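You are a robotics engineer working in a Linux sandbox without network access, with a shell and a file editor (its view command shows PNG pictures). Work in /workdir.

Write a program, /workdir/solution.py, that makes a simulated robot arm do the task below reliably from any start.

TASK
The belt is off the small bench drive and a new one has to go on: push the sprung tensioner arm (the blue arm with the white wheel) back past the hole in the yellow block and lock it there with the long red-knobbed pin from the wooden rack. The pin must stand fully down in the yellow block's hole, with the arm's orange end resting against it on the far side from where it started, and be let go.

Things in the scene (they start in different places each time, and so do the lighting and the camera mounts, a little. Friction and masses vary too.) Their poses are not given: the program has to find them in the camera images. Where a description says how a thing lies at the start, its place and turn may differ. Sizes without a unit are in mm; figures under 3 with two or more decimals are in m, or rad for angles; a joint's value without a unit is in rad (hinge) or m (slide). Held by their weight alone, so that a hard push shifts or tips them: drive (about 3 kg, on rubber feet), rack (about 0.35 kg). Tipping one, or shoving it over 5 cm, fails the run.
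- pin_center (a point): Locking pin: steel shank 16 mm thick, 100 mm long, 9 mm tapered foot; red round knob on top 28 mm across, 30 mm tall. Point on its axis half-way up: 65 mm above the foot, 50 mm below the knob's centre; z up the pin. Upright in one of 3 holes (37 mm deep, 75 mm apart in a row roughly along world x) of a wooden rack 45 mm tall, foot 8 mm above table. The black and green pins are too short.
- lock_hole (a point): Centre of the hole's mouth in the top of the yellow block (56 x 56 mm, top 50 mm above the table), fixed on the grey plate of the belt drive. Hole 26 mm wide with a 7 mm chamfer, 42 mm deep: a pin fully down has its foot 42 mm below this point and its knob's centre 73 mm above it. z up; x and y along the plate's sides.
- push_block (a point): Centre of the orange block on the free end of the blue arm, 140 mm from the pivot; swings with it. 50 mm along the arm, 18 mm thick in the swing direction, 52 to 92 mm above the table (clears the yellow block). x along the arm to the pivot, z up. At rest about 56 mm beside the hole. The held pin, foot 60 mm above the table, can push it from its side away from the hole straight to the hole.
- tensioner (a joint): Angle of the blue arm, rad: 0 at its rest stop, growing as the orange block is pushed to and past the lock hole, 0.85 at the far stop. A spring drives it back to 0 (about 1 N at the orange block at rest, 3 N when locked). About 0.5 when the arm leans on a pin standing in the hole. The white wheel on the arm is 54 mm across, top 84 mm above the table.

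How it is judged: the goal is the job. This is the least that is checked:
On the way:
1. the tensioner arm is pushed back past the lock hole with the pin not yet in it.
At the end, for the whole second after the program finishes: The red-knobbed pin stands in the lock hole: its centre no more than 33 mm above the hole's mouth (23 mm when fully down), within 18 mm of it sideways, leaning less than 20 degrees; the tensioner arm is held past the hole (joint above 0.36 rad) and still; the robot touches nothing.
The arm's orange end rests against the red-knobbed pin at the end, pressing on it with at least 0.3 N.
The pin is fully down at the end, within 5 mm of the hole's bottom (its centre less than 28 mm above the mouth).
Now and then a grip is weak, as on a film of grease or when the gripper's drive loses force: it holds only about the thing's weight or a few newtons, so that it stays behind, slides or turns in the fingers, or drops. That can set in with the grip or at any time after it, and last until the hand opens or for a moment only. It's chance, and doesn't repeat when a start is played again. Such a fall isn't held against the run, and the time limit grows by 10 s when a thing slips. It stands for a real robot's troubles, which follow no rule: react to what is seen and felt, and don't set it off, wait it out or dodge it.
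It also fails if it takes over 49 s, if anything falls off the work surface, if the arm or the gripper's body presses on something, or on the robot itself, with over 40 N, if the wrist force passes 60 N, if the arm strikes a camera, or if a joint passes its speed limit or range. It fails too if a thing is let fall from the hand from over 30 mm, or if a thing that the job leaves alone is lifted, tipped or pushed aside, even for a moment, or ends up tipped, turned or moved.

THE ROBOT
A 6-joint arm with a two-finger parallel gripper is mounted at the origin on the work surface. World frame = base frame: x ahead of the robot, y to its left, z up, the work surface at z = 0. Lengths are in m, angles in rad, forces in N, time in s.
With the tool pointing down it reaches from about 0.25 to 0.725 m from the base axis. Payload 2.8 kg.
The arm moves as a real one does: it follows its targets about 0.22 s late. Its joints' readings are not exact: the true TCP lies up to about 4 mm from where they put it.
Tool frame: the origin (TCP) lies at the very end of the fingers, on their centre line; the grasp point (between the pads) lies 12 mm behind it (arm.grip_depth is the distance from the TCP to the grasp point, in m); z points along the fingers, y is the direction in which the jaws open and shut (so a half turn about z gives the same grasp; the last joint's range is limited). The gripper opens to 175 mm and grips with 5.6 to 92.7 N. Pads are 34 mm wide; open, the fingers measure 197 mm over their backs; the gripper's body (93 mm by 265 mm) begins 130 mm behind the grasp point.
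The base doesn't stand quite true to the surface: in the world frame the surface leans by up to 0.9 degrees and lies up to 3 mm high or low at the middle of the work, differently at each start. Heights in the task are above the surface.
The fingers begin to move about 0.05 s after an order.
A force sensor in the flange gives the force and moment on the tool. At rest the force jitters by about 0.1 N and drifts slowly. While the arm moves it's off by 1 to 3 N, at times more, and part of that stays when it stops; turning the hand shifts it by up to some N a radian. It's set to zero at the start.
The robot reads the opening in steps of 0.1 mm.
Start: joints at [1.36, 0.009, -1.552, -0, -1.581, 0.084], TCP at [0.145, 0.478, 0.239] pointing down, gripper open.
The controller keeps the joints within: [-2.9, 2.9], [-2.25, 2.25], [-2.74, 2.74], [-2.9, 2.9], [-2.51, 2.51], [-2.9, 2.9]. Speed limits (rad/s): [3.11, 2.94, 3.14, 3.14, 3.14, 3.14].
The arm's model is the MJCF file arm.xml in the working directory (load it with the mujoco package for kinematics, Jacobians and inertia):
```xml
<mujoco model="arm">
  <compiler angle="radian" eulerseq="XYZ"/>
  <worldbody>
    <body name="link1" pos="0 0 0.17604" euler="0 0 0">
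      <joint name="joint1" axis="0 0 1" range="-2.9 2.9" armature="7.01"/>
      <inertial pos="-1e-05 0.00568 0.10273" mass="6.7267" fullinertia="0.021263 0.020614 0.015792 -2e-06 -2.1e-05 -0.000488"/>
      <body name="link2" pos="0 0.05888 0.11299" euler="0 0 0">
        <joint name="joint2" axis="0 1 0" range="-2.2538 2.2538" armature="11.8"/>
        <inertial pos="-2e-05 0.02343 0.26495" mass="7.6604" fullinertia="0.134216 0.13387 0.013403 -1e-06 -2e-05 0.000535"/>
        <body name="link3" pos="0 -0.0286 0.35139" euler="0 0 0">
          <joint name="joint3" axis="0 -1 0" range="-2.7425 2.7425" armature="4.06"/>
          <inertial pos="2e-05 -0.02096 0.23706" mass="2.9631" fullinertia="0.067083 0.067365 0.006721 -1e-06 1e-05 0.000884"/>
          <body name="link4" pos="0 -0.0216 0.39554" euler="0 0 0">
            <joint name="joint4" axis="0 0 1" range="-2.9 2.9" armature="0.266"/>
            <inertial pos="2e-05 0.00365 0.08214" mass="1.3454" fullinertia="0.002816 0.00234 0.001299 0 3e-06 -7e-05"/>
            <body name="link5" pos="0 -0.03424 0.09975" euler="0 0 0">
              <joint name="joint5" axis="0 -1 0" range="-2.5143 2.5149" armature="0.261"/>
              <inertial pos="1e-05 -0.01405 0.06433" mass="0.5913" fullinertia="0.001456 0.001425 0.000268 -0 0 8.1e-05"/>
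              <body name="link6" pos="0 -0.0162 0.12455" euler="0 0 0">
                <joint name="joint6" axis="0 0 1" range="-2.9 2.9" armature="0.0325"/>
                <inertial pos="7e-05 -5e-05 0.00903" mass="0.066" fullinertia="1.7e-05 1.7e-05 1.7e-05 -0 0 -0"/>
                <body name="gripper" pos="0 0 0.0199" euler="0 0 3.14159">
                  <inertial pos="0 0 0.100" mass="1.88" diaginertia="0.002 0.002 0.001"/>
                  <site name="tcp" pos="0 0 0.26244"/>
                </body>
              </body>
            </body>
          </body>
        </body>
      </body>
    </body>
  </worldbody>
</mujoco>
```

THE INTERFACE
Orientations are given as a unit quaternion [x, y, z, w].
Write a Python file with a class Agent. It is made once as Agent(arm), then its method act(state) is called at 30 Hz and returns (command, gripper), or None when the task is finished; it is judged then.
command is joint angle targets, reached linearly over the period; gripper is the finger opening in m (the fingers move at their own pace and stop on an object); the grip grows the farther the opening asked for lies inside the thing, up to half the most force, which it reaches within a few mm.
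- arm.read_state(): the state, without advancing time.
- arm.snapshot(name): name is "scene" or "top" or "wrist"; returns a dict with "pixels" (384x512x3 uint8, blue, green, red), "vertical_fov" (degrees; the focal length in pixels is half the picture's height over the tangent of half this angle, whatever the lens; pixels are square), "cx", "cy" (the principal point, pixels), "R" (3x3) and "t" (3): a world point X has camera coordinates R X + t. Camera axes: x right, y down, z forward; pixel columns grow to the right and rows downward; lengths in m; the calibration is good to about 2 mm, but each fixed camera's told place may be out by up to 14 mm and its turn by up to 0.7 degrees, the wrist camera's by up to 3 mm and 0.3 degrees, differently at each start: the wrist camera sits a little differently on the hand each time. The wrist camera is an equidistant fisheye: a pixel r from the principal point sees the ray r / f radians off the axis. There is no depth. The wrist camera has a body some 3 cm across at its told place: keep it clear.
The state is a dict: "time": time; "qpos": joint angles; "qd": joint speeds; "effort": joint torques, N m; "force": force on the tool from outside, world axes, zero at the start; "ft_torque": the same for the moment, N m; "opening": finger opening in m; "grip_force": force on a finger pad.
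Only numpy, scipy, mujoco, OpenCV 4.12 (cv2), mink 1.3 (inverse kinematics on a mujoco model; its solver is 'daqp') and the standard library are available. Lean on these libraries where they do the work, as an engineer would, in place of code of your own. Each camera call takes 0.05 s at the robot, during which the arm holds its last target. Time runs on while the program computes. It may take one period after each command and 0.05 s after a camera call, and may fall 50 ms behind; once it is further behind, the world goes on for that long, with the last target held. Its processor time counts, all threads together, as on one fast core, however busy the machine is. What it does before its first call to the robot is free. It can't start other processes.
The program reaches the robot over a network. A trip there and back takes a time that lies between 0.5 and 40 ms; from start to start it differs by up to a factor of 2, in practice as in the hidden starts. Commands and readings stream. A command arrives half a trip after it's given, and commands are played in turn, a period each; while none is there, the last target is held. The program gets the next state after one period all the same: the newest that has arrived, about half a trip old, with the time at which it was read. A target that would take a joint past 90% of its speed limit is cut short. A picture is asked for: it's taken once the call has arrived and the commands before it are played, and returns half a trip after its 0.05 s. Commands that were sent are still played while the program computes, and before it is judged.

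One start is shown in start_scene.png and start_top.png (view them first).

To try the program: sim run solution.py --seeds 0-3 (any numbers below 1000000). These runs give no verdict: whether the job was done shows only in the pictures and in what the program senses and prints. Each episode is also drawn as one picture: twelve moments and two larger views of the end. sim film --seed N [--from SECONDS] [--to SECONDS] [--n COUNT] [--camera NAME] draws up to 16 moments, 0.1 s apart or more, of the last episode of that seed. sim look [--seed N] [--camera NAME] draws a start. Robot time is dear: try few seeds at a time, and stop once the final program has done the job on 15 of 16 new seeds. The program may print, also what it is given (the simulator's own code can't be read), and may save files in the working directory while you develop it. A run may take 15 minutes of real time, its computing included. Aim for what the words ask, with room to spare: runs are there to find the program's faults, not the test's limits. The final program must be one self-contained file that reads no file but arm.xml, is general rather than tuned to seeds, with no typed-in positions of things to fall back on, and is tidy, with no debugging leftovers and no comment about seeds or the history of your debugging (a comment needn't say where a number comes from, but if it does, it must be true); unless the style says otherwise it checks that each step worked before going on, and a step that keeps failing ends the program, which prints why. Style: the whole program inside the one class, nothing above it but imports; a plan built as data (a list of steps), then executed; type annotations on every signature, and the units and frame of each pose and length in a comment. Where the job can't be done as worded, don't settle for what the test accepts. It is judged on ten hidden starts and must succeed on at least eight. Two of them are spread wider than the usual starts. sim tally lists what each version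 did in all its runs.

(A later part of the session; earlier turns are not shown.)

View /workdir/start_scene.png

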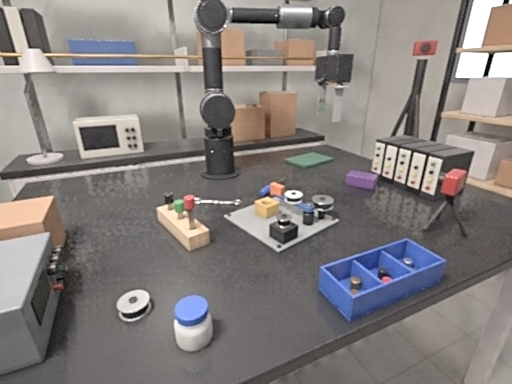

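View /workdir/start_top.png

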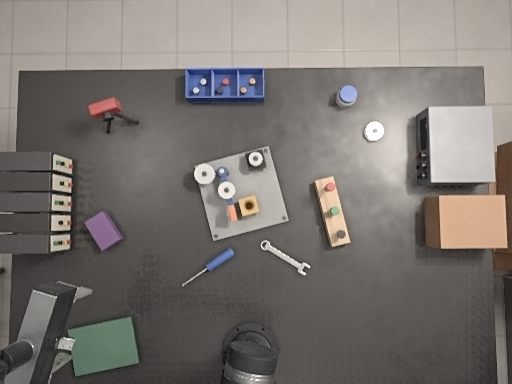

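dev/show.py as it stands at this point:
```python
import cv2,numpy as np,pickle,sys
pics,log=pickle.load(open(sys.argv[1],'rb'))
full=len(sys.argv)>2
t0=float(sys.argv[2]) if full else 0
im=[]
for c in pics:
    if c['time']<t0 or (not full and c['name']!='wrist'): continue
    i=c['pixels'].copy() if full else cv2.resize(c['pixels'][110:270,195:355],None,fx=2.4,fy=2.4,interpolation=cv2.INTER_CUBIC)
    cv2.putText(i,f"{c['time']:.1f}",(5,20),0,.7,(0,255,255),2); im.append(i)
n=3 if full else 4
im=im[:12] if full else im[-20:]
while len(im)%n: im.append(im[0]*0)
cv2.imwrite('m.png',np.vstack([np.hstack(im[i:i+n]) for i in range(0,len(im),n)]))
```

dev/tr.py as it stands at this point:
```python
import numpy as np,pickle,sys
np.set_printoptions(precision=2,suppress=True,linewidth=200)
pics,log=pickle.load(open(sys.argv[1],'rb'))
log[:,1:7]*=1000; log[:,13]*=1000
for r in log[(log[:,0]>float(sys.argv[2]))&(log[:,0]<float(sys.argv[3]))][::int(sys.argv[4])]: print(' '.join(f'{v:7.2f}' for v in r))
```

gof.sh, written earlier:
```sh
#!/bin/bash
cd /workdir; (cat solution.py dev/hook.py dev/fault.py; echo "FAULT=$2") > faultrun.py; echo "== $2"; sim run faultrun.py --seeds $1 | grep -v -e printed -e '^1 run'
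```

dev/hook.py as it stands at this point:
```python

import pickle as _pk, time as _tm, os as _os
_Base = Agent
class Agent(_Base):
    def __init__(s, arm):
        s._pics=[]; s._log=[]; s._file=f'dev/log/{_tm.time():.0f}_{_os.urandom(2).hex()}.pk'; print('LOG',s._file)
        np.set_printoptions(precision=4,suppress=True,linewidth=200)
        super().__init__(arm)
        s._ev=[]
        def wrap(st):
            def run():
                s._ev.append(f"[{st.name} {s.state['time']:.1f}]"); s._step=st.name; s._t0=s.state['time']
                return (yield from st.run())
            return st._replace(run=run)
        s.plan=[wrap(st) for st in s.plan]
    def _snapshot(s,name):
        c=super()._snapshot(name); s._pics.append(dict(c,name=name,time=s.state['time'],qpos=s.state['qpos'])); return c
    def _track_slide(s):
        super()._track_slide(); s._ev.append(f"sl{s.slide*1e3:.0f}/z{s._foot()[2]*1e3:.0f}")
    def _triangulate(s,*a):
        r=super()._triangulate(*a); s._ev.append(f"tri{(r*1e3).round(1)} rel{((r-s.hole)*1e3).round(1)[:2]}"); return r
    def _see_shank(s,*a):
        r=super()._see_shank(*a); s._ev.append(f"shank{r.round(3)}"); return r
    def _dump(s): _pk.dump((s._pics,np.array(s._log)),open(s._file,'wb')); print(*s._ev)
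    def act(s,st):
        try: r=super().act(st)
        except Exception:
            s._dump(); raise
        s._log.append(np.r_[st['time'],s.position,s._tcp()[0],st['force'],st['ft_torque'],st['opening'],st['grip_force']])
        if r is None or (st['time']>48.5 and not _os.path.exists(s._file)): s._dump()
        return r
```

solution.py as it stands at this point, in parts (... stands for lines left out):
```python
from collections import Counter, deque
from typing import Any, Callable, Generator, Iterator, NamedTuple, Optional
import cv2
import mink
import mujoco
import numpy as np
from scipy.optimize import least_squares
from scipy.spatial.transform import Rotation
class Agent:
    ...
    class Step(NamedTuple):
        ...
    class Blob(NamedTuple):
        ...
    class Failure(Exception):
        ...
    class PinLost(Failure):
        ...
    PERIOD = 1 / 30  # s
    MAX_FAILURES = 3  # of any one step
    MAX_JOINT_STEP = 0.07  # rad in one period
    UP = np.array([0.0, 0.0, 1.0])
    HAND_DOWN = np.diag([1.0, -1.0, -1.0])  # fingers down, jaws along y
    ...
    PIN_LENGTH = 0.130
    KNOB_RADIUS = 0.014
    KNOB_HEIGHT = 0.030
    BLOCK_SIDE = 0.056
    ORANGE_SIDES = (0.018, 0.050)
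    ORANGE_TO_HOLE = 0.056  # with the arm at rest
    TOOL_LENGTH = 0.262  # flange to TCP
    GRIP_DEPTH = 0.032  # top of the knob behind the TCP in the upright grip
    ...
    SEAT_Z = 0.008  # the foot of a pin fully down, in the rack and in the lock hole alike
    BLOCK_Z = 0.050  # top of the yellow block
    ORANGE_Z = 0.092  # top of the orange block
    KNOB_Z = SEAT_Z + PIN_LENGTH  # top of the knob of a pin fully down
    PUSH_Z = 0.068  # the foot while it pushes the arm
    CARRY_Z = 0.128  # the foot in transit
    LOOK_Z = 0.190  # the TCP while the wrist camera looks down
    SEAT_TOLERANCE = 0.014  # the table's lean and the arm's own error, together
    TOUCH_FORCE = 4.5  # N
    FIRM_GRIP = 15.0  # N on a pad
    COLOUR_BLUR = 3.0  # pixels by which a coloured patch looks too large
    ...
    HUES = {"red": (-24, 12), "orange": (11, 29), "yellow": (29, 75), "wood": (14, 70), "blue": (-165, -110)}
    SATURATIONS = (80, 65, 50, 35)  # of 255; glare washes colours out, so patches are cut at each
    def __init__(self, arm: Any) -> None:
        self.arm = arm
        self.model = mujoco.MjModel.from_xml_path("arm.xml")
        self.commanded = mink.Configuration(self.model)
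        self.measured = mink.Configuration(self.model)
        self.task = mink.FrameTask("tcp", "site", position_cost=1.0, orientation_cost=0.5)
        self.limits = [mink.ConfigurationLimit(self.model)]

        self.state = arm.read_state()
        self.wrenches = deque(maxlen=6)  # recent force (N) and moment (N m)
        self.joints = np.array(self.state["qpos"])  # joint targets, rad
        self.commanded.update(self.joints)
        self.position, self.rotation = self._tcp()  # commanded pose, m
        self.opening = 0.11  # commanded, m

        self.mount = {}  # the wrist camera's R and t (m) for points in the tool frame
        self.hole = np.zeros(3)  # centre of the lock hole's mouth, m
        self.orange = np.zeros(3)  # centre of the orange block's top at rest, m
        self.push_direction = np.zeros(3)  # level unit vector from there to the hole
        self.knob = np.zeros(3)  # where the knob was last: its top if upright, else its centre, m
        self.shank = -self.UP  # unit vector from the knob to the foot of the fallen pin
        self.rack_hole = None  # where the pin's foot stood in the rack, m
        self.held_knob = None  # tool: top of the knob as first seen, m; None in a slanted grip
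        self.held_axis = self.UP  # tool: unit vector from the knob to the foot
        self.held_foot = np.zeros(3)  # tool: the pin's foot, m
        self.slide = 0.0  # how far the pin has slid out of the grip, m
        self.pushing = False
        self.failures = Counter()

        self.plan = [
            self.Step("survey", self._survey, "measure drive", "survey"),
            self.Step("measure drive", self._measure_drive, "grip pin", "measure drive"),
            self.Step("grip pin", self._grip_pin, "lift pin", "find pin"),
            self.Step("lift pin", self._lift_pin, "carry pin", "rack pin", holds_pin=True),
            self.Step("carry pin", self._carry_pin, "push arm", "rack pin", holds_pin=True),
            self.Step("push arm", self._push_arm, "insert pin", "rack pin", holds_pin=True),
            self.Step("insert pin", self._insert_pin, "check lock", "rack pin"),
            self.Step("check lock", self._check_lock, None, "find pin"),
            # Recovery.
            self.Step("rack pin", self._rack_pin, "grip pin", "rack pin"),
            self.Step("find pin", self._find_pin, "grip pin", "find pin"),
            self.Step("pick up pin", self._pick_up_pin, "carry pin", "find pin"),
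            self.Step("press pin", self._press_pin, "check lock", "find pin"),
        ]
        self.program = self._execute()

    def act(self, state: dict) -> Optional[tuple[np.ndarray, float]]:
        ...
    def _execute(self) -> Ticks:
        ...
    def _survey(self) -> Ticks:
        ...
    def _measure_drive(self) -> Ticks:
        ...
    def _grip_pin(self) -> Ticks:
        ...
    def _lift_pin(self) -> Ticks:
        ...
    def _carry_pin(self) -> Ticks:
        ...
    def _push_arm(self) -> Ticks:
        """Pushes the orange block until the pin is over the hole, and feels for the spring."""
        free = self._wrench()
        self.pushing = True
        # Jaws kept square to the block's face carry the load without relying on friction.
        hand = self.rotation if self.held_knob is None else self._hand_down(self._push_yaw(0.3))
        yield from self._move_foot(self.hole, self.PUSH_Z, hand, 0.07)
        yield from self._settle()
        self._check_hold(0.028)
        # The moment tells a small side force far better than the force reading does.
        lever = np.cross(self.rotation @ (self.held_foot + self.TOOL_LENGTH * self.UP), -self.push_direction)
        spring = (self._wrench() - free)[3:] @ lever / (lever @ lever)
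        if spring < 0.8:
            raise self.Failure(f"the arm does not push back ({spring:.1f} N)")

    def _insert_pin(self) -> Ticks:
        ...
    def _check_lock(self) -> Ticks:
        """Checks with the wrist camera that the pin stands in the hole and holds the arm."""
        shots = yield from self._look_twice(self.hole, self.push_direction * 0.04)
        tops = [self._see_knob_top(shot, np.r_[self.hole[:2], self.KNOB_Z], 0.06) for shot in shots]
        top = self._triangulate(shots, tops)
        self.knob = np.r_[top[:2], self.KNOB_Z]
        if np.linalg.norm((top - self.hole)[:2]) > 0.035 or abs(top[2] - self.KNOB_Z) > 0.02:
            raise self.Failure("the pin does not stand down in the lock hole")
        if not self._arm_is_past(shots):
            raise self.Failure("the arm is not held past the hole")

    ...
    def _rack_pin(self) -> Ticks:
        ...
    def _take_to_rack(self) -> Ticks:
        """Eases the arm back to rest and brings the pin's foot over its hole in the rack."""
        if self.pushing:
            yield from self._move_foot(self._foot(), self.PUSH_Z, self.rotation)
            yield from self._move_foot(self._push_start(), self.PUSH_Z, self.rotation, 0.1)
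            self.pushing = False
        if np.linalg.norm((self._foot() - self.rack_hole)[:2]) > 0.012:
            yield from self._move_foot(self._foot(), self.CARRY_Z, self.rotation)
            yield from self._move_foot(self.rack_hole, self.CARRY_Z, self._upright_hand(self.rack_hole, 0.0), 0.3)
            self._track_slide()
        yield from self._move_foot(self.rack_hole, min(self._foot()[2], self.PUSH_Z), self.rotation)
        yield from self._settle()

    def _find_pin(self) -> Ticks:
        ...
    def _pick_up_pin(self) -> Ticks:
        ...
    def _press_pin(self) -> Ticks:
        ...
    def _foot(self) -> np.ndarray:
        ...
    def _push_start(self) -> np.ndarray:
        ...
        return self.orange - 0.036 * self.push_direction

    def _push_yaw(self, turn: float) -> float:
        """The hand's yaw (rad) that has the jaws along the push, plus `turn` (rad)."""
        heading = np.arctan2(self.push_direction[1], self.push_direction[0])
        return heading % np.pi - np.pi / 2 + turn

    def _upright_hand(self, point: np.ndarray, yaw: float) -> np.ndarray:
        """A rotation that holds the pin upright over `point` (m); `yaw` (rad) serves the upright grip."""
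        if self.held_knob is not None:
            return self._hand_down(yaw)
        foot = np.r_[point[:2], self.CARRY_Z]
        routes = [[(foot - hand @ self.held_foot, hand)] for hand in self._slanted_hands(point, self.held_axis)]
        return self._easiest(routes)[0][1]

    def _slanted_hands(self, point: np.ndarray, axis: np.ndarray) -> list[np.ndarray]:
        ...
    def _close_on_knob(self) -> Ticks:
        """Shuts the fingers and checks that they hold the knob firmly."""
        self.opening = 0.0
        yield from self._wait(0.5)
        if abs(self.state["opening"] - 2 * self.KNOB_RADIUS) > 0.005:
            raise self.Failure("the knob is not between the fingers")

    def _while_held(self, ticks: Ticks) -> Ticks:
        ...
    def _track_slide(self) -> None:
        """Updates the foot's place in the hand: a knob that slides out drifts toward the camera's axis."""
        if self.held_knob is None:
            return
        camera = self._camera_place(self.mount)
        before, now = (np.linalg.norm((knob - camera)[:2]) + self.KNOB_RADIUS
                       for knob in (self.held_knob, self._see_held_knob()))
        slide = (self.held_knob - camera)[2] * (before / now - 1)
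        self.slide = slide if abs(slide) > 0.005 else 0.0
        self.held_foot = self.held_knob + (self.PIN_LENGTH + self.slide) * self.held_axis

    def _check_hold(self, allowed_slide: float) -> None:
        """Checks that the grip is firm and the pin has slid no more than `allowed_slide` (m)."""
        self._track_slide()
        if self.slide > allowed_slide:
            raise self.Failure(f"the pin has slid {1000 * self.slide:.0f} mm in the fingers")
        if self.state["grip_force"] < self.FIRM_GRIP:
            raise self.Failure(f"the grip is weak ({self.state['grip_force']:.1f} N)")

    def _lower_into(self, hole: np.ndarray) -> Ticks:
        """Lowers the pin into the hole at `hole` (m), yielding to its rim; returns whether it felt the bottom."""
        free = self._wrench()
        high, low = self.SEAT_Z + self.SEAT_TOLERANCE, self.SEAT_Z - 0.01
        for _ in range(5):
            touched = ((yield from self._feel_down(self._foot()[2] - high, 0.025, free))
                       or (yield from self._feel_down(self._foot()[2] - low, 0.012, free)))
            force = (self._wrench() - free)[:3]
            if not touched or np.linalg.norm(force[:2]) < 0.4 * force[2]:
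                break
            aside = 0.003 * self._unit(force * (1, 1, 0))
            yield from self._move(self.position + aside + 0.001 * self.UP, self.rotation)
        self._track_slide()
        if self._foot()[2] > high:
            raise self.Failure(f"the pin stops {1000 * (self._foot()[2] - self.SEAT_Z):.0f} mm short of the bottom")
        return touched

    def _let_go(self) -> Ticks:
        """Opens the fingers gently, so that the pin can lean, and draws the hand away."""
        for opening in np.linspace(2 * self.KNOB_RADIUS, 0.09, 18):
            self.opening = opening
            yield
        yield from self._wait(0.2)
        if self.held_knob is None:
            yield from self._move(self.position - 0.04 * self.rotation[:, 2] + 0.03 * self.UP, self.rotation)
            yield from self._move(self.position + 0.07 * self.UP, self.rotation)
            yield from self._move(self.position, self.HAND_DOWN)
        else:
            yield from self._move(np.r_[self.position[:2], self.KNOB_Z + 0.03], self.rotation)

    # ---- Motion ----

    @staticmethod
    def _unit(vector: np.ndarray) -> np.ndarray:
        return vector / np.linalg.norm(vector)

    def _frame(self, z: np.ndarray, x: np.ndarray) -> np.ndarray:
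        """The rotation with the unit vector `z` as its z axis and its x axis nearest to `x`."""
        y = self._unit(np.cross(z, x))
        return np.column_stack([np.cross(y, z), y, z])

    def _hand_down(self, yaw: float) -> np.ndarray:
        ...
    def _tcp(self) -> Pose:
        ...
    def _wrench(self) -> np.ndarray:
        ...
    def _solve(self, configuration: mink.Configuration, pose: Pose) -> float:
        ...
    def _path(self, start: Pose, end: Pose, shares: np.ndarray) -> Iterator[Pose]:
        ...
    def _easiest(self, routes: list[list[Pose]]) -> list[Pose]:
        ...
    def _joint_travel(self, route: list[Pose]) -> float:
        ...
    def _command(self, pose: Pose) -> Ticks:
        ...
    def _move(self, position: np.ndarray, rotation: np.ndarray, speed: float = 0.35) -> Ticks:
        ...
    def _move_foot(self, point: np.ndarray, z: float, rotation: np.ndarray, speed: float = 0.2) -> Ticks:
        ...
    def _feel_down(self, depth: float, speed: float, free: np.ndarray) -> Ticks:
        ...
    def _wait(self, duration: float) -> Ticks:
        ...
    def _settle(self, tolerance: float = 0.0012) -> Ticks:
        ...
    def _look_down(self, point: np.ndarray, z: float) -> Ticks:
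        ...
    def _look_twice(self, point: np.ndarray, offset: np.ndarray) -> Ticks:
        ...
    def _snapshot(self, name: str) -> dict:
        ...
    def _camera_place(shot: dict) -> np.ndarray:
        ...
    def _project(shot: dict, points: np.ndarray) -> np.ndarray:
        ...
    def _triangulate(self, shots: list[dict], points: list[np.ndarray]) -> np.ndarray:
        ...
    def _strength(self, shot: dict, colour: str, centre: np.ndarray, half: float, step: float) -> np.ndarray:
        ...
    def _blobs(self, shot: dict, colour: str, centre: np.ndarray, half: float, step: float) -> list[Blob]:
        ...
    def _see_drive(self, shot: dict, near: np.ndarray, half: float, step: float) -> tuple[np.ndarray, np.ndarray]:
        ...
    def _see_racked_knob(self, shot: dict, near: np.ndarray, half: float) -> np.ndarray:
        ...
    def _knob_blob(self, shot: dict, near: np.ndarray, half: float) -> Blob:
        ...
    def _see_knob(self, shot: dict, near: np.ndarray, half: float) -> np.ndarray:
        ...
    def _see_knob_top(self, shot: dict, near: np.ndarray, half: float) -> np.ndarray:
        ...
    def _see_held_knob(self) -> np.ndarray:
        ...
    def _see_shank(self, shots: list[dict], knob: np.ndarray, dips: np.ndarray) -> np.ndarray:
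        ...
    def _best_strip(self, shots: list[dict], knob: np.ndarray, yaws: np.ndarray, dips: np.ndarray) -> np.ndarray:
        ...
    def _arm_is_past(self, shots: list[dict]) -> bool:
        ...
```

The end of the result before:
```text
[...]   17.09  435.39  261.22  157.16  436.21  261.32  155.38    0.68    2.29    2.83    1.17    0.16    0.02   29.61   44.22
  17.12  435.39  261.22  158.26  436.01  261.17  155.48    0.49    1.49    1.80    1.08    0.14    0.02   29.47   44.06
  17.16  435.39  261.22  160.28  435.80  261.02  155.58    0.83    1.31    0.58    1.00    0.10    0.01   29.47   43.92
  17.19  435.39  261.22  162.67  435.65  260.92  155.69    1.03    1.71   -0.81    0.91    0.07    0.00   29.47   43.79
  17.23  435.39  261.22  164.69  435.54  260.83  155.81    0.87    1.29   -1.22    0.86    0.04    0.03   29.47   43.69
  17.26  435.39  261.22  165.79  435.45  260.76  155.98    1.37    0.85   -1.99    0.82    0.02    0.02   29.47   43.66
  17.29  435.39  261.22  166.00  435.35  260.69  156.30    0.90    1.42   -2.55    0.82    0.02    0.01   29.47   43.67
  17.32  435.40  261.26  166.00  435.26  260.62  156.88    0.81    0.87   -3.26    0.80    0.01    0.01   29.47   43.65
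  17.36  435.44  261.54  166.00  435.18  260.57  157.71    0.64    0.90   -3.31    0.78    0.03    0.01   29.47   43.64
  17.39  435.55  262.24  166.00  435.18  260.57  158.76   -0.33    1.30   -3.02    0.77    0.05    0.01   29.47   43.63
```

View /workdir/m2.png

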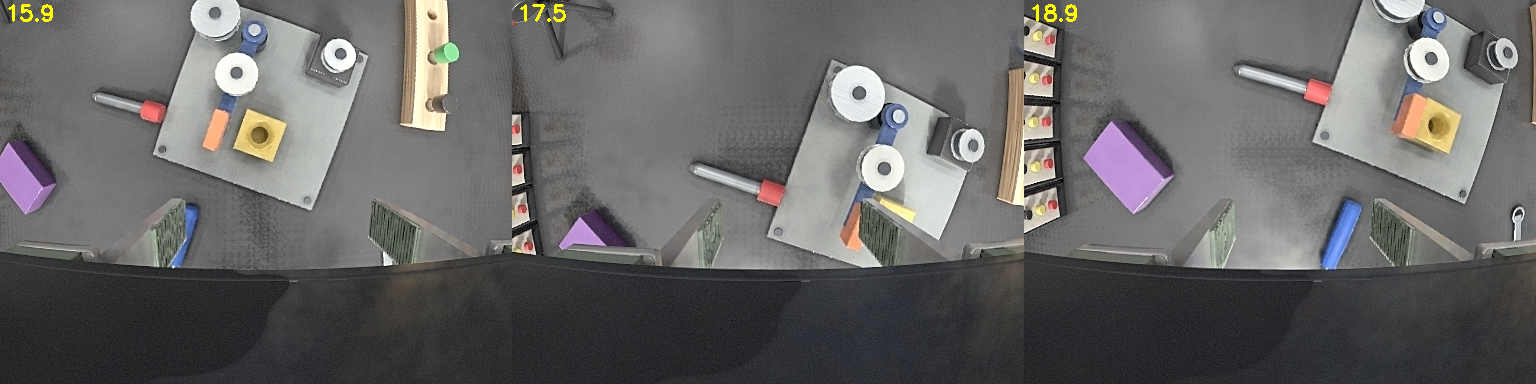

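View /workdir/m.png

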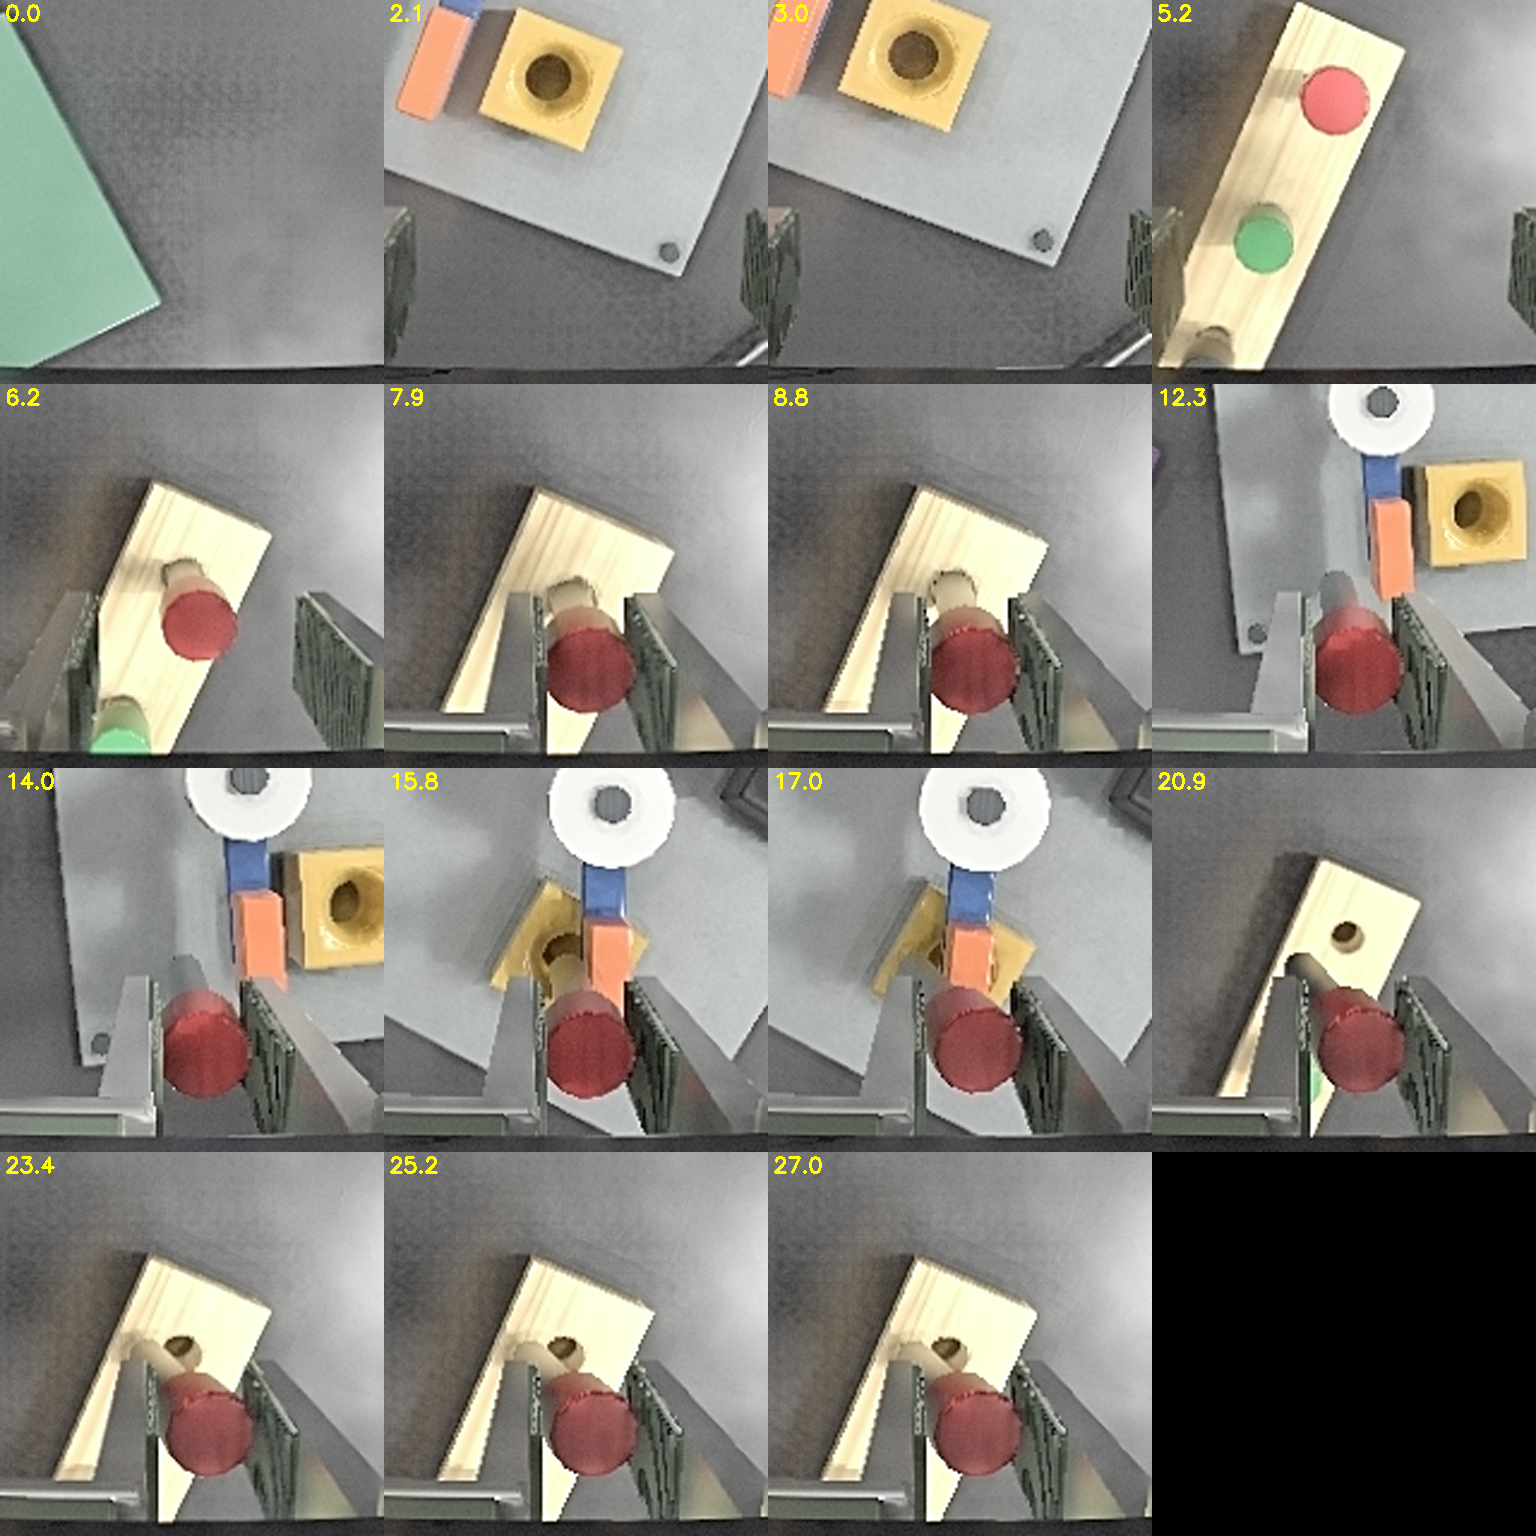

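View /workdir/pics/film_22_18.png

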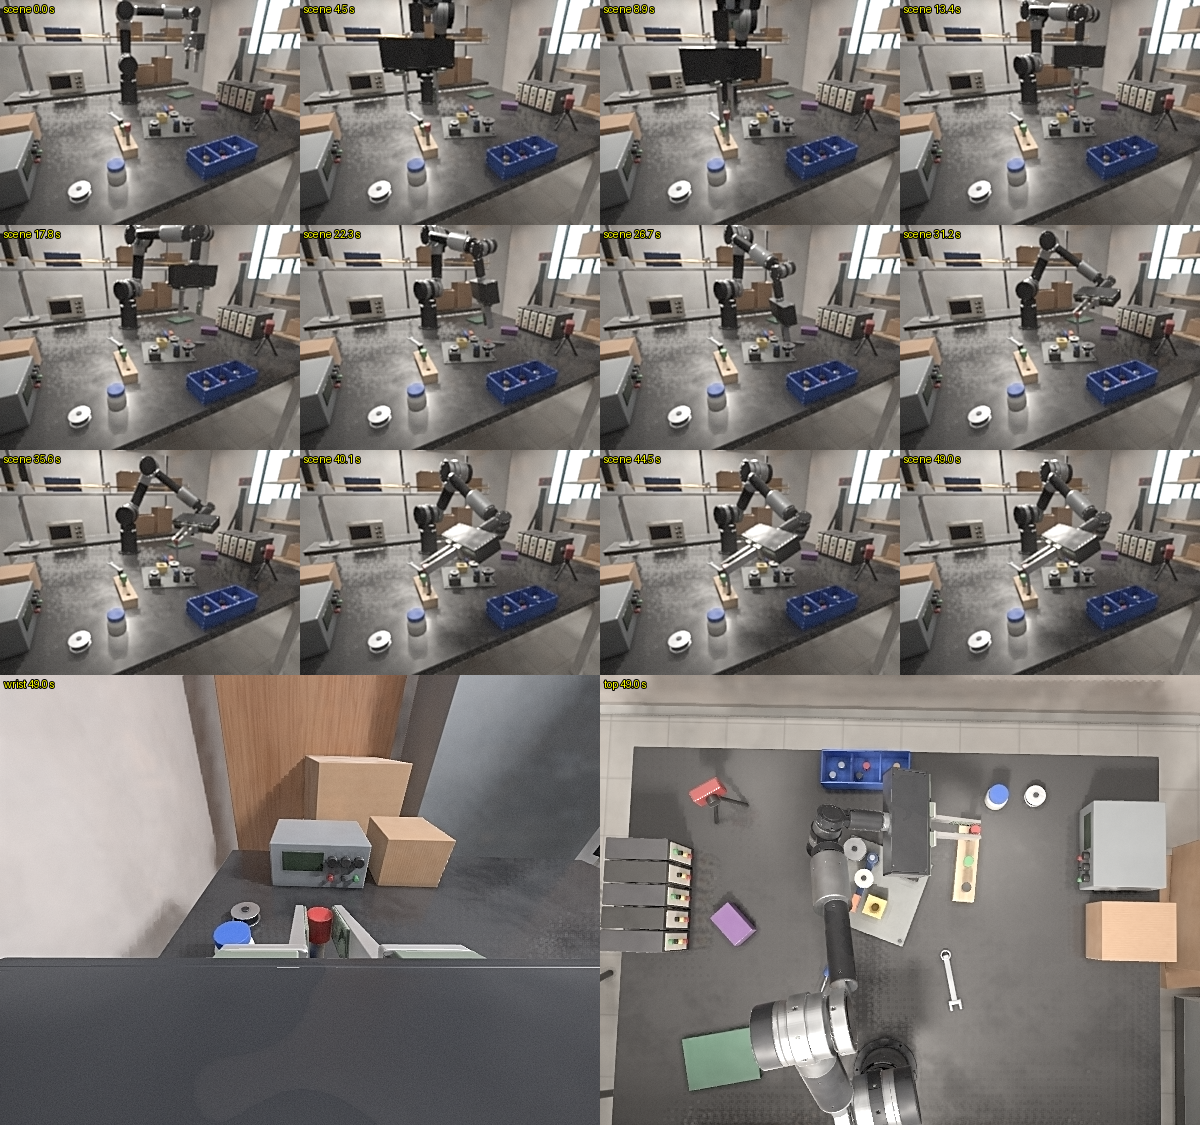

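```bash
cd /workdir; cat > dev/f.py <<'E'
import numpy as np,pickle,glob
np.set_printoptions(precision=1,suppress=True,linewidth=200)
for f in sorted(glob.glob('dev/log/*.pk')):
    pics,L=pickle.load(open(f,'rb'))
    if len(L)<400: continue
    i=10
    while i<len(L)-15:
        if L[i,3]-L[i-1,3]>0.0003 and L[i-1,3]<L[i-2,3]-1e-5 and L[i+8,3]==L[i,3] and L[i,13]<.035:
            a=L[i-10:i-4,7:13].mean(0); b=L[i+5:i+11,7:13].mean(0); d=b-a; F=d[:3]; M=d[3:]
            for h in (.262+.098,):
                r=np.array([(-M[1]-h*F[0])/F[2],(M[0]-h*F[1])/F[2]])
                print(f[-7:],round(L[i,0],1),'z',round(L[i,3]*1e3),'F',F,'r',r*1e3, 'max',L[i:i+11,9].max()-a[2])
            i+=15
        i+=1
E
python3 dev/f.py
```

```text
4.72.pk 16.1 z 109 F [-0.5 -0.1  9.5] r [-11.7  13.2] max 9.875099978503007
27fa.pk 16.2 z 114 F [-0.6 -0.5  9.6] r [-11.1  -2.9] max 9.74590308724429
835e.pk 16.2 z 108 F [-1.2 -1.2 10.1] r [16.4  7.7] max 10.40599053741413
e44c.pk 17.4 z 106 F [-0.9 -0.5  9.8] r [-3.7 15.8] max 10.196112929819284
01f8.pk 16.7 z 105 F [-1.1 -0.2  9.3] r [ 1.1 14.4] max 9.438977770841463
5ff0.pk 16.7 z 108 F [-1.1 -1.1 10.8] r [ 7.4 12.1] max 11.032532312108613
a66e.pk 17.8 z 112 F [-1.4 -0.4 14.4] r [  5.3 -11.5] max 14.64130639471437
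1f6a.pk 18.3 z 104 F [-2.   1.1 15.2] r [ 0.  -0.3] max 15.339417240606702
e523.pk 19.5 z 101 F [-1.  -1.5 12.4] r [5.1 2.3] max 12.603430653721386
f950.pk 32.0 z 128 F [ 0.6 -1.4 16.7] r [-16.1 268.4] max 17.411663809991968
e00a.pk 32.0 z 127 F [ 0.5 -0.6 15.9] r [-130.8  229.7] max 17.583340349631246
b952.pk 24.4 z 112 F [-1.6  0.2 14.3] r [1.1 1.4] max 14.446909203027976
1367.pk 33.9 z 168 F [-0.3 -0.7 16.9] r [  94.7 -200.5] max 19.843229836095084
1367.pk 39.4 z 165 F [-3.3  0.7 12.8] r [  48.3 -245.2] max 13.52726671001836
1367.pk 40.7 z 165 F [1.  1.4 3.2] r [ -31.  -303.1] max 10.402917284084472
1367.pk 41.7 z 164 F [-0.8 -0.   8.2] r [  21.4 -232.5] max 14.105118892991365
1367.pk 42.8 z 164 F [-0.6  0.   7. ] r [  22.1 -236.6] max 12.59587577502949
1367.pk 43.8 z 164 F [-0.5 -0.2  7. ] r [  15.1 -232.6] max 12.164767411811127
1367.pk 44.8 z 164 F [-0.7  0.2  7.3] r [  26.8 -244. ] max 12.378713048470887
1367.pk 45.9 z 164 F [-0.5 -0.5  6.9] r [  16.3 -219.1] max 12.339530266770131
1367.pk 46.9 z 164 F [-0.6 -0.1  6.8] r [  18.8 -241.2] max 11.938467634860826
1367.pk 47.9 z 164 F [-0.6 -0.6  7. ] r [  20.8 -214.4] max 12.521088182235427
c222.pk 16.6 z 157 F [ 0.1 -1.8 10.8] r [-4.9 19.4] max 11.64387123313518
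c222.pk 23.0 z 146 F [-0.7 -0.6 21.3] r [ 5.4 25. ] max 22.486363777421683
c222.pk 24.8 z 146 F [-0.1  1.  15.7] r [-0.4  7.7] max 22.337097848243385
ae6d.pk 19.2 z 106 F [0.2 0.3 4.4] r [-16.1 -20.9] max 5.01466851000614
ae6d.pk 34.7 z 106 F [-1.3 -0.  14.6] r [-4.1 13.8] max 14.833763861329844
8d9c.pk 18.8 z 111 F [-0.7 -0.9 12.9] r [-1.5 -0.1] max 13.1680073757961
```

```bash
cd /workdir; python3 - <<'E'
exec(open('dev/ed.py').read())
between('    def _lower_into(','    def _let_go(','''    def _lower_into(self, hole: np.ndarray) -> Ticks:
        """Lowers the pin into the hole at `hole` (m); returns whether it was felt to stand on the bottom."""
        high, low = self.SEAT_Z + self.SEAT_TOLERANCE, self.SEAT_Z - 0.01
        for _ in range(4):
            free = self._wrench()
            touched = ((yield from self._feel_down(self._foot()[2] - high, 0.025, free))
                       or (yield from self._feel_down(self._foot()[2] - low, 0.012, free)))
            force = (self._wrench() - free)[:3]
            self._track_slide()
            if self._foot()[2] <= high:
                return touched and np.linalg.norm(force[:2]) < 0.4 * force[2]
            if not touched:
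                break
            yield from self._feel_for_foot()
            yield from self._move_foot(hole, self._foot()[2], self._plumb(self.rotation), 0.05)
            yield from self._settle()
        raise self.Failure(f"the pin stops {1000 * (self._foot()[2] - self.SEAT_Z):.0f} mm short of the bottom")

    def _feel_for_foot(self) -> Ticks:
        """Lifts the foot off what stopped it. The load that goes acted through the foot, and so locates it."""
        yield from self._wait(0.2)
        pressed, foot = self._wrench(), self.rotation @ self.held_foot
        yield from self._move(self.position + 0.006 * self.UP, self.rotation)
        yield from self._wait(0.65)
        force, moment = np.split(pressed - self._wrench(), 2)
        if force[2] < self.TOUCH_FORCE:
            return
        on_line = np.cross(force, moment) / (force @ force) - self.TOOL_LENGTH * self.rotation[:, 2]
        error = on_line + force * (foot[2] - on_line[2]) / force[2] - foot
        error *= min(1.0, 0.03 / np.linalg.norm(error))
        reach = self.PIN_LENGTH - self.KNOB_HEIGHT / 2
        axis = self._unit(reach * self.held_axis + self.rotation.T @ error)
        self.held_foot = self.held_foot + reach * (axis - self.held_axis)
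        self.held_axis = axis

''')
rep('''        self.slide = slide if abs(slide) > 0.005 else 0.0
        self.held_foot = self.held_knob + (self.PIN_LENGTH + self.slide) * self.held_axis
''','''        slide = slide if abs(slide) > 0.005 else 0.0
        self.held_foot = self.held_foot + (slide - self.slide) * self.UP
        self.slide = slide
''')
rep('''            return self._hand_down(yaw)
''','''            return self._plumb(self._hand_down(yaw))
''')
rep('''    def _upright_hand(''','''    def _plumb(self, rotation: np.ndarray) -> np.ndarray:
        """The rotation nearest to `rotation` that holds the pin upright."""
        return Rotation.align_vectors(-self.UP, rotation @ self.held_axis)[0].as_matrix() @ rotation

    def _upright_hand(''')
rep('''        self._check_hold(0.028)
''','''        self._track_slide()
        if self.state["opening"] > 2 * self.KNOB_RADIUS + 0.001 and self.state["grip_force"] < self.FIRM_GRIP:
            raise self.Failure("the arm prises the fingers apart")
''')
rep('deque(maxlen=6)','deque(maxlen=8)')
rep('abs(top[2] - self.KNOB_Z) > 0.02','abs(top[2] - self.KNOB_Z) > self.SEAT_TOLERANCE')
rep('''"""Shuts the fingers and checks that they hold the knob firmly."""''','''"""Shuts the fingers and checks that they stop on the knob."""''')
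save()
E
python3 - <<'E'
s=open('/workdir/dev/hook.py').read()
s=s.replace("    def _dump(","""    def _feel_for_foot(s):
        a=s.held_foot; yield from super()._feel_for_foot(); s._ev.append(f"FOOT{(s.rotation@(s.held_foot-a)*1e3).round(1)}")
    def _dump(""")
open('/workdir/dev/hook.py','w').write(s)
E
./gof.sh 18 '("push arm",0.9,0.35,0.034)'; ./gof.sh 19 '("insert pin",0.6,0.35,0.031)'; ./gof.sh 22 '("insert pin",2.0,None,0.0284)'
```

```text
== ("push arm",0.9,0.35,0.034)
seed 18: ran (48.91 s, 0.12 s of it while the program computed)
  peaks (forces smoothed over 0.04 s; joint_speed as a share of its limit): {'wrist_N': 20.46, 'joint_speed': 0.56}
    LOG dev/log/1799218999_5808.pk
    14.2 s: 'push arm' failed: the pin has left the fingers
    47.5 s: the tensioner is locked.
    [survey 0.0] [measure drive 0.0] [grip pin 3.1] [lift pin 7.5] sl0/z30 [carry pin 9.1] sl0/z128 sl0/z68 [push arm 12.7] FAULT@13.7 [find pin 14.2] shank[ 0.309  0.951 -0.   ] tri[505.7 197.8  23.5] rel[ 35.  156.4] shank[ 0.279  0.941 -0.191] [pick up pin 18.9] [carry pin 28.0] sl0/z128 sl0/z68 [push arm 31.5] sl0/z68 [insert pin 33.1] sl0/z55 FOOT[6.6 5.4 0.3] sl0/z55 FOOT[-7.   1.1  0.2] sl0/z14 [check lock 45.2] tri[460.7  69.9 136.1] rel[-10.1  28.5]
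seed 18 drawn, picture: /workdir/pics/film_26_18.png
== ("insert pin",0.6,0.35,0.031)
seed 19: ran (31.35 s)
  peaks (forces smoothed over 0.04 s; joint_speed as a share of its limit): {'wrist_N': 28.28, 'joint_speed': 0.47}
    LOG dev/log/1799219112_ce96.pk
    29.9 s: the tensioner is locked.
    [survey 0.0] [measure drive 0.0] [grip pin 3.0] [lift pin 7.9] sl0/z30 [carry pin 9.5] sl0/z128 sl0/z68 [push arm 14.0] sl0/z68 [insert pin 15.8] FAULT@16.4 sl0/z59 FOOT[0. 0. 0.] sl0/z57 FOOT[ 4.9 10.2  0.6] sl0/z17 [check lock 27.7] tri[432.6 270.5 137.8] rel[-2.3  8.7]
seed 19 drawn, picture: /workdir/pics/film_27_19.png
== ("insert pin",2.0,None,0.0284)
seed 22: ran (23.47 s)
  peaks (forces smoothed over 0.04 s; joint_speed as a share of its limit): {'wrist_N': 3.17, 'joint_speed': 0.45}
    LOG dev/log/1799219192_0825.pk
    22.1 s: the tensioner is locked.
    [survey 0.0] [measure drive 0.0] [grip pin 3.0] [lift pin 7.5] sl0/z30 [carry pin 9.1] sl0/z128 sl0/z68 [push arm 12.8] sl0/z68 [insert pin 14.6] FAULT@16.6 sl-5/z14 [check lock 19.7] tri[465.9  99.2 128.4] rel[-7.   6.1]
seed 22 drawn, picture: /workdir/pics/film_28_22.png
```

```bash
cd /workdir; python3 dev/show.py dev/log/1799218999_5808.pk 45; python3 dev/tr.py dev/log/1799218999_5808.pk 33.5 42.5 4; echo; python3 dev/tr.py dev/log/1799219192_0825.pk 15.6 19 4
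```

View /workdir/m.png

```text
  33.52  473.03   35.12  168.47  473.51   35.52  176.37    8.66   -1.41    2.63    2.21    0.47   -0.07   27.24   46.35
  33.66  473.03   35.12  165.14  473.50   35.30  172.66    8.37   -1.33    2.09    2.22    0.48   -0.08   27.24   46.35
  33.79  473.03   35.12  161.80  473.58   35.22  169.25    8.12   -1.59    2.86    2.20    0.49   -0.07   27.24   46.35
  33.92  473.03   35.12  168.06  473.69   34.80  167.75    8.06   -2.90   21.43   -2.12   -1.03   -0.18   27.24   46.35
  34.06  473.03   35.12  168.06  473.80   34.61  167.68    8.04   -2.22   21.02   -1.91   -1.01   -0.10   27.24   46.35
  34.19  473.03   35.12  168.06  473.79   34.63  167.79    8.54   -1.81   16.85   -0.91   -0.79    0.05   27.24   46.36
  34.33  473.03   35.12  168.06  473.85   34.72  167.94    8.46   -1.61   12.90    0.07   -0.41   -0.01   27.24   46.36
  34.46  473.03   35.12  168.93  473.86   34.74  167.98    8.63   -1.25   12.37    0.29   -0.34    0.00   27.24   46.36
  34.59  473.03   35.12  173.92  473.87   34.76  168.01    8.14   -1.68   11.34    0.57   -0.24    0.03   27.24   46.36
  34.73  473.03   35.12  174.06  473.67   35.02  168.48    8.08   -2.46    2.19    2.36    0.46    0.05   27.24   46.35
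  34.86  473.03   35.12  174.06  473.50   35.33  170.33    7.95   -2.11    1.42    2.47    0.59   -0.04   27.24   46.35
  34.99  473.03   35.12  174.06  473.07   34.94  172.30    7.98   -2.08    1.27    2.47    0.59   -0.05   27.24   46.35
  35.12  473.03   35.12  174.06  472.82   34.78  173.03    8.46   -1.77    1.25    2.46    0.59   -0.07   27.24   46.35
  35.26  473.03   35.12  174.06  472.85   34.93  173.53    8.40   -1.74    1.37    2.47    0.63   -0.12   27.24   46.35
  35.39  472.99   35.09  174.24  472.93   35.04  173.80    8.33   -2.13    1.37    2.47    0.63   -0.14   27.24   46.35
  35.52  472.92   35.03  174.54  473.08   35.13  174.74    8.57   -2.59    1.50    2.47    0.58   -0.09   27.24   46.35
  35.66  472.92   35.03  174.54  473.56   35.55  176.20    8.36   -1.61    2.53    2.30    0.38    0.10   27.24   46.35
  35.79  472.92   35.03  172.88  473.28   35.20  174.64    8.40   -1.96    1.51    2.36    0.39    0.05   27.24   46.35
  35.92  472.92   35.03  169.54  473.00   34.97  174.21    9.41   -1.82    2.71    2.29    0.37    0.03   27.24   46.35
  36.06  472.92   35.03  166.21  472.72   34.81  172.99    8.89   -1.63    2.75    2.23    0.38   -0.03   27.24   46.35
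  36.19  472.92   35.03  162.88  472.11   34.29  170.95    8.53   -1.71    2.75    2.19    0.42   -0.13   27.24   46.35
  36.33  472.92   35.03  168.10  472.32   34.41  168.10    8.51   -1.96   15.34   -0.91   -0.70    0.12   27.24   46.35
  36.46  472.92   35.03  168.10  472.68   34.05  167.74    8.27   -2.39   23.39   -2.87   -1.10   -0.06   27.24   46.37
  36.59  472.92   35.03  168.10  472.64   34.04  167.85    8.62   -1.64   18.75   -1.65   -0.84    0.07   27.24   46.36
  36.73  472.92   35.03  168.10  472.70   34.17  168.10    7.35   -1.54   11.74    0.22   -0.13   -0.11   27.24   46.35
  36.86  472.92   35.03  168.10  472.73   34.21  168.19    7.49   -1.68    9.41    0.76    0.05   -0.13   27.24   46.35
  36.99  472.92   35.03  171.90  472.74   34.23  168.21    8.04   -1.54    8.54    0.88    0.08   -0.12   27.24   46.35
  37.12  472.92   35.03  174.10  472.64   34.33  168.34    8.50   -1.30    5.67    1.69    0.17    0.01   27.24   46.35
  37.26  472.92   35.03  174.10  472.55   34.82  169.78    8.31   -2.21    1.54    2.49    0.55   -0.14   27.24   46.35
  37.39  472.92   35.03  174.10  473.04   35.42  171.56    7.50   -1.35    1.11    2.53    0.56   -0.09   27.24   46.35
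  37.52  472.92   35.03  174.10  472.87   35.31  172.74    8.39   -1.80    1.50    2.52    0.51   -0.05   27.24   46.35
  37.66  472.92   35.03  174.10  472.70   35.17  173.21    7.80   -2.05    0.99    2.53    0.52   -0.04   27.24   46.35
  37.79  472.93   35.03  174.11  472.61   35.10  173.45    7.90   -1.93    1.19    2.55    0.53   -0.04   27.24   46.35
  37.92  473.02   35.01  174.46  472.56   35.05  173.59    7.50   -2.13    0.97    2.53    0.51   -0.04   27.24   46.35
  38.06  473.03   35.01  174.52  473.83   34.82  175.22    7.82   -1.51    2.49    2.43    0.60   -0.17   27.24   46.35
  38.19  473.03   35.01  174.52  473.61   34.36  175.83    7.38   -1.25    1.29    2.33    0.63   -0.25   27.24   46.35
  38.33  473.03   35.01  172.85  473.32   34.74  175.40    7.90   -1.50    2.19    2.28    0.59   -0.19   27.24   46.35
  38.46  473.03   35.01  169.52  473.23   34.94  174.91    8.00   -1.64    2.59    2.23    0.51   -0.09   27.24   46.35
  38.59  473.03   35.01  166.19  472.77   34.60  173.54    8.26   -2.00    2.35    2.27    0.46   -0.02   27.24   46.35
  38.73  473.03   35.01  162.85  472.60   34.39  170.77    8.55   -2.20    3.40    2.25    0.51   -0.12   27.24   46.35
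  38.86  473.03   35.01  159.52  473.06   34.71  167.16    8.75   -2.07    2.58    2.24    0.53   -0.11   27.24   46.35
  38.99  473.03   35.01  156.19  473.40   34.93  163.79    8.66   -1.64    3.02    2.16    0.47   -0.08   27.24   46.35
  39.12  473.03   35.01  152.85  473.58   34.93  160.70    9.45   -2.92    3.62    1.71    0.20    0.05   27.24   46.35
  39.26  473.03   35.01  149.52  473.59   34.99  157.10   10.09   -3.54    3.22    1.69    0.09    0.18   27.24   46.35
  39.39  473.03   35.01  146.19  473.35   34.93  153.48   10.37   -3.95    3.38    1.63    0.05    0.21   27.24   46.35
  39.52  473.03   35.01  142.85  473.22   34.91  149.99   10.34   -4.05    4.00    1.61    0.02    0.20   27.24   46.35
  39.66  473.03   35.01  139.52  473.15   34.90  146.56   10.03   -3.55    3.94    1.58    0.01    0.22   27.24   46.35
  39.79  473.03   35.01  136.19  473.11   34.92  143.17   10.60   -4.30    3.18    1.54   -0.02    0.23   27.24   46.35
  39.92  473.03   35.01  134.53  473.09   35.05  139.82   10.71   -4.35    3.84    1.52   -0.04    0.24   27.24   46.35
  40.06  473.03   35.01  132.93  473.07   35.04  136.85   11.29   -4.29    3.80    1.54   -0.06    0.28   27.24   46.35
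  40.19  473.03   35.01  131.33  473.06   35.04  134.85   10.59   -4.10    3.76    1.52   -0.06    0.29   27.24   46.35
  40.33  473.03   35.01  129.73  473.05   35.03  133.15   10.77   -3.84    3.65    1.51   -0.08    0.30   27.24   46.35
  40.46  473.03   35.01  128.13  473.04   35.00  131.48   10.97   -3.51    2.69    1.54   -0.08    0.32   27.24   46.36
  40.59  473.03   35.01  126.53  473.02   34.97  129.83   10.70   -3.29    3.49    1.55   -0.12    0.38   27.24   46.36
  40.73  473.03   35.01  124.93  473.00   34.94  128.20   11.01   -3.59    3.26    1.54   -0.13    0.36   27.24   46.36
  40.86  473.03   35.01  127.56  472.87   34.68  127.34   12.11   -3.65   17.33   -1.76   -1.58    0.68   27.24   46.38
  40.99  473.03   35.01  127.56  472.90   34.58  127.32   11.70   -3.59   17.41   -1.76   -1.56    0.64   27.24   46.38
  41.12  473.03   35.01  127.56  472.88   34.56  127.33   11.76   -3.30   16.75   -1.56   -1.51    0.68   27.24   46.38
  41.26  473.03   35.01  127.56  472.87   34.55  127.34   11.90   -3.26   16.29   -1.44   -1.40    0.65   27.52   18.50
  41.39  473.03   35.01  127.56  472.23   34.50  126.43    8.17   -4.50    2.23    1.73    0.43   -0.24   37.39    0.00
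  41.52  473.03   35.01  127.56  472.25   34.50  126.44    8.57   -4.27    3.14    1.71    0.40   -0.22   51.71    0.00
  41.66  473.03   35.01  127.56  472.25   34.51  126.45    9.06   -4.46    2.86    1.72    0.41   -0.20   66.30    0.00
  41.79  473.03   35.01  127.56  472.31   34.59  126.64    8.66   -4.34    2.78    1.71    0.40   -0.22   80.90    0.00
  41.92  473.03   35.01  127.56  472.40   34.70  126.93    8.75   -4.06    2.83    1.70    0.40   -0.21   89.38    0.00
  42.06  471.73   38.63  132.21  472.44   34.75  127.07    8.87   -4.34    2.85    1.70    0.41   -0.20   89.93    0.00
  42.19  466.74   52.47  150.02  472.49   35.32  127.34    8.22   -5.00    3.18    1.71    0.41   -0.23   89.93    0.00
  42.33  461.75   66.32  167.82  471.34   40.73  134.79    8.35   -4.68    1.30    1.77    0.44   -0.20   89.93    0.00
  42.46  460.45   69.93  172.47  467.50   53.17  150.62    8.90   -4.70    3.16    1.69    0.43   -0.21   89.93    0.00

  15.62  472.05   93.81  141.00  472.09   93.84  147.72   -2.66    3.72    0.03    0.85    0.59    0.05   27.24   46.36
  15.75  472.05   93.81  137.67  472.04   93.83  144.31   -2.45    3.66   -0.17    0.82    0.59    0.02   27.24   46.36
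  15.88  472.05   93.81  134.33  472.05   93.83  141.00   -2.66    4.01   -0.39    0.84    0.58    0.01   27.24   46.36
  16.02  472.05   93.81  131.00  472.06   93.83  137.68   -1.64    3.89   -0.22    0.82    0.55    0.01   27.24   46.36
  16.15  472.05   93.81  127.67  472.06   93.83  134.34   -2.98    3.53   -0.46    0.79    0.58    0.03   27.24   46.36
  16.28  472.05   93.81  124.33  472.07   93.83  131.01   -2.37    3.17   -0.66    0.78    0.56    0.04   27.24   46.36
  16.42  472.05   93.81  121.00  472.07   93.83  127.67   -2.23    4.47   -0.93    0.81    0.56    0.02   27.24   46.36
  16.55  472.05   93.81  119.20  472.07   93.83  124.35   -2.35    3.51   -0.37    0.79    0.55    0.04   27.24   46.36
  16.68  472.05   93.81  117.60  472.02   93.81  121.41   -2.13    3.37   -0.07    0.71    0.49    0.03   27.80    7.05
  16.82  472.05   93.81  116.00  472.21   93.82  119.46   -2.10    3.30    0.14    0.45    0.30    0.05   28.36    1.38
  16.95  472.05   93.81  114.40  472.24   93.81  117.79   -2.02    3.09   -0.14    0.42    0.30    0.03   28.50    1.20
  17.08  472.05   93.81  112.80  472.15   93.80  116.09   -1.38    2.58   -0.16    0.40    0.28    0.02   28.50    1.14
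  17.22  472.05   93.81  111.20  472.11   93.79  114.44   -1.79    2.46   -0.01    0.41    0.28    0.04   28.50    1.11
  17.35  472.05   93.81  109.60  472.09   93.78  112.82   -1.59    2.59    0.14    0.42    0.29    0.04   28.50    1.10
  17.48  472.05   93.81  108.00  472.08   93.77  111.21   -1.76    2.84   -0.79    0.44    0.29    0.03   28.36    1.08
  17.62  472.05   93.81  106.40  472.06   93.77  109.61   -1.38    2.62    0.07    0.44    0.28    0.02   28.36    1.08
  17.75  472.05   93.81  104.80  472.06   93.77  108.00   -1.61    2.60   -0.14    0.45    0.29    0.02   28.36    1.07
  17.88  472.05   93.81  103.20  472.07   93.76  106.41   -1.83    3.04    0.23    0.45    0.28    0.04   28.36    1.07
  18.02  472.05   93.81  106.05  472.19   93.80  105.12   -2.18    3.64    1.92    0.51    0.36    0.04   28.50    1.08
  18.15  472.05   93.81  106.05  472.14   93.79  104.98   -1.88    3.26    2.44    0.49    0.34    0.04   28.36    1.04
  18.28  472.05   93.81  106.05  472.13   93.78  104.98   -2.03    3.21    2.18    0.48    0.33    0.04   28.36    1.05
  18.50  472.05   93.81  106.05  472.13   93.78  104.98   -1.44    2.43    0.97    0.34    0.24    0.02   29.47    0.67
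  18.63  472.05   93.81  106.05  472.05   93.73  104.97   -0.48    1.04    0.19    0.02   -0.00    0.02   41.70    0.00
  18.77  472.05   93.81  106.05  471.62   93.60  104.97   -0.88    1.44    0.49    0.04   -0.00    0.03   56.16    0.00
  18.90  472.05   93.81  106.05  471.76   93.65  105.28   -0.37    1.43    0.17    0.05    0.01    0.03   70.75    0.00
```

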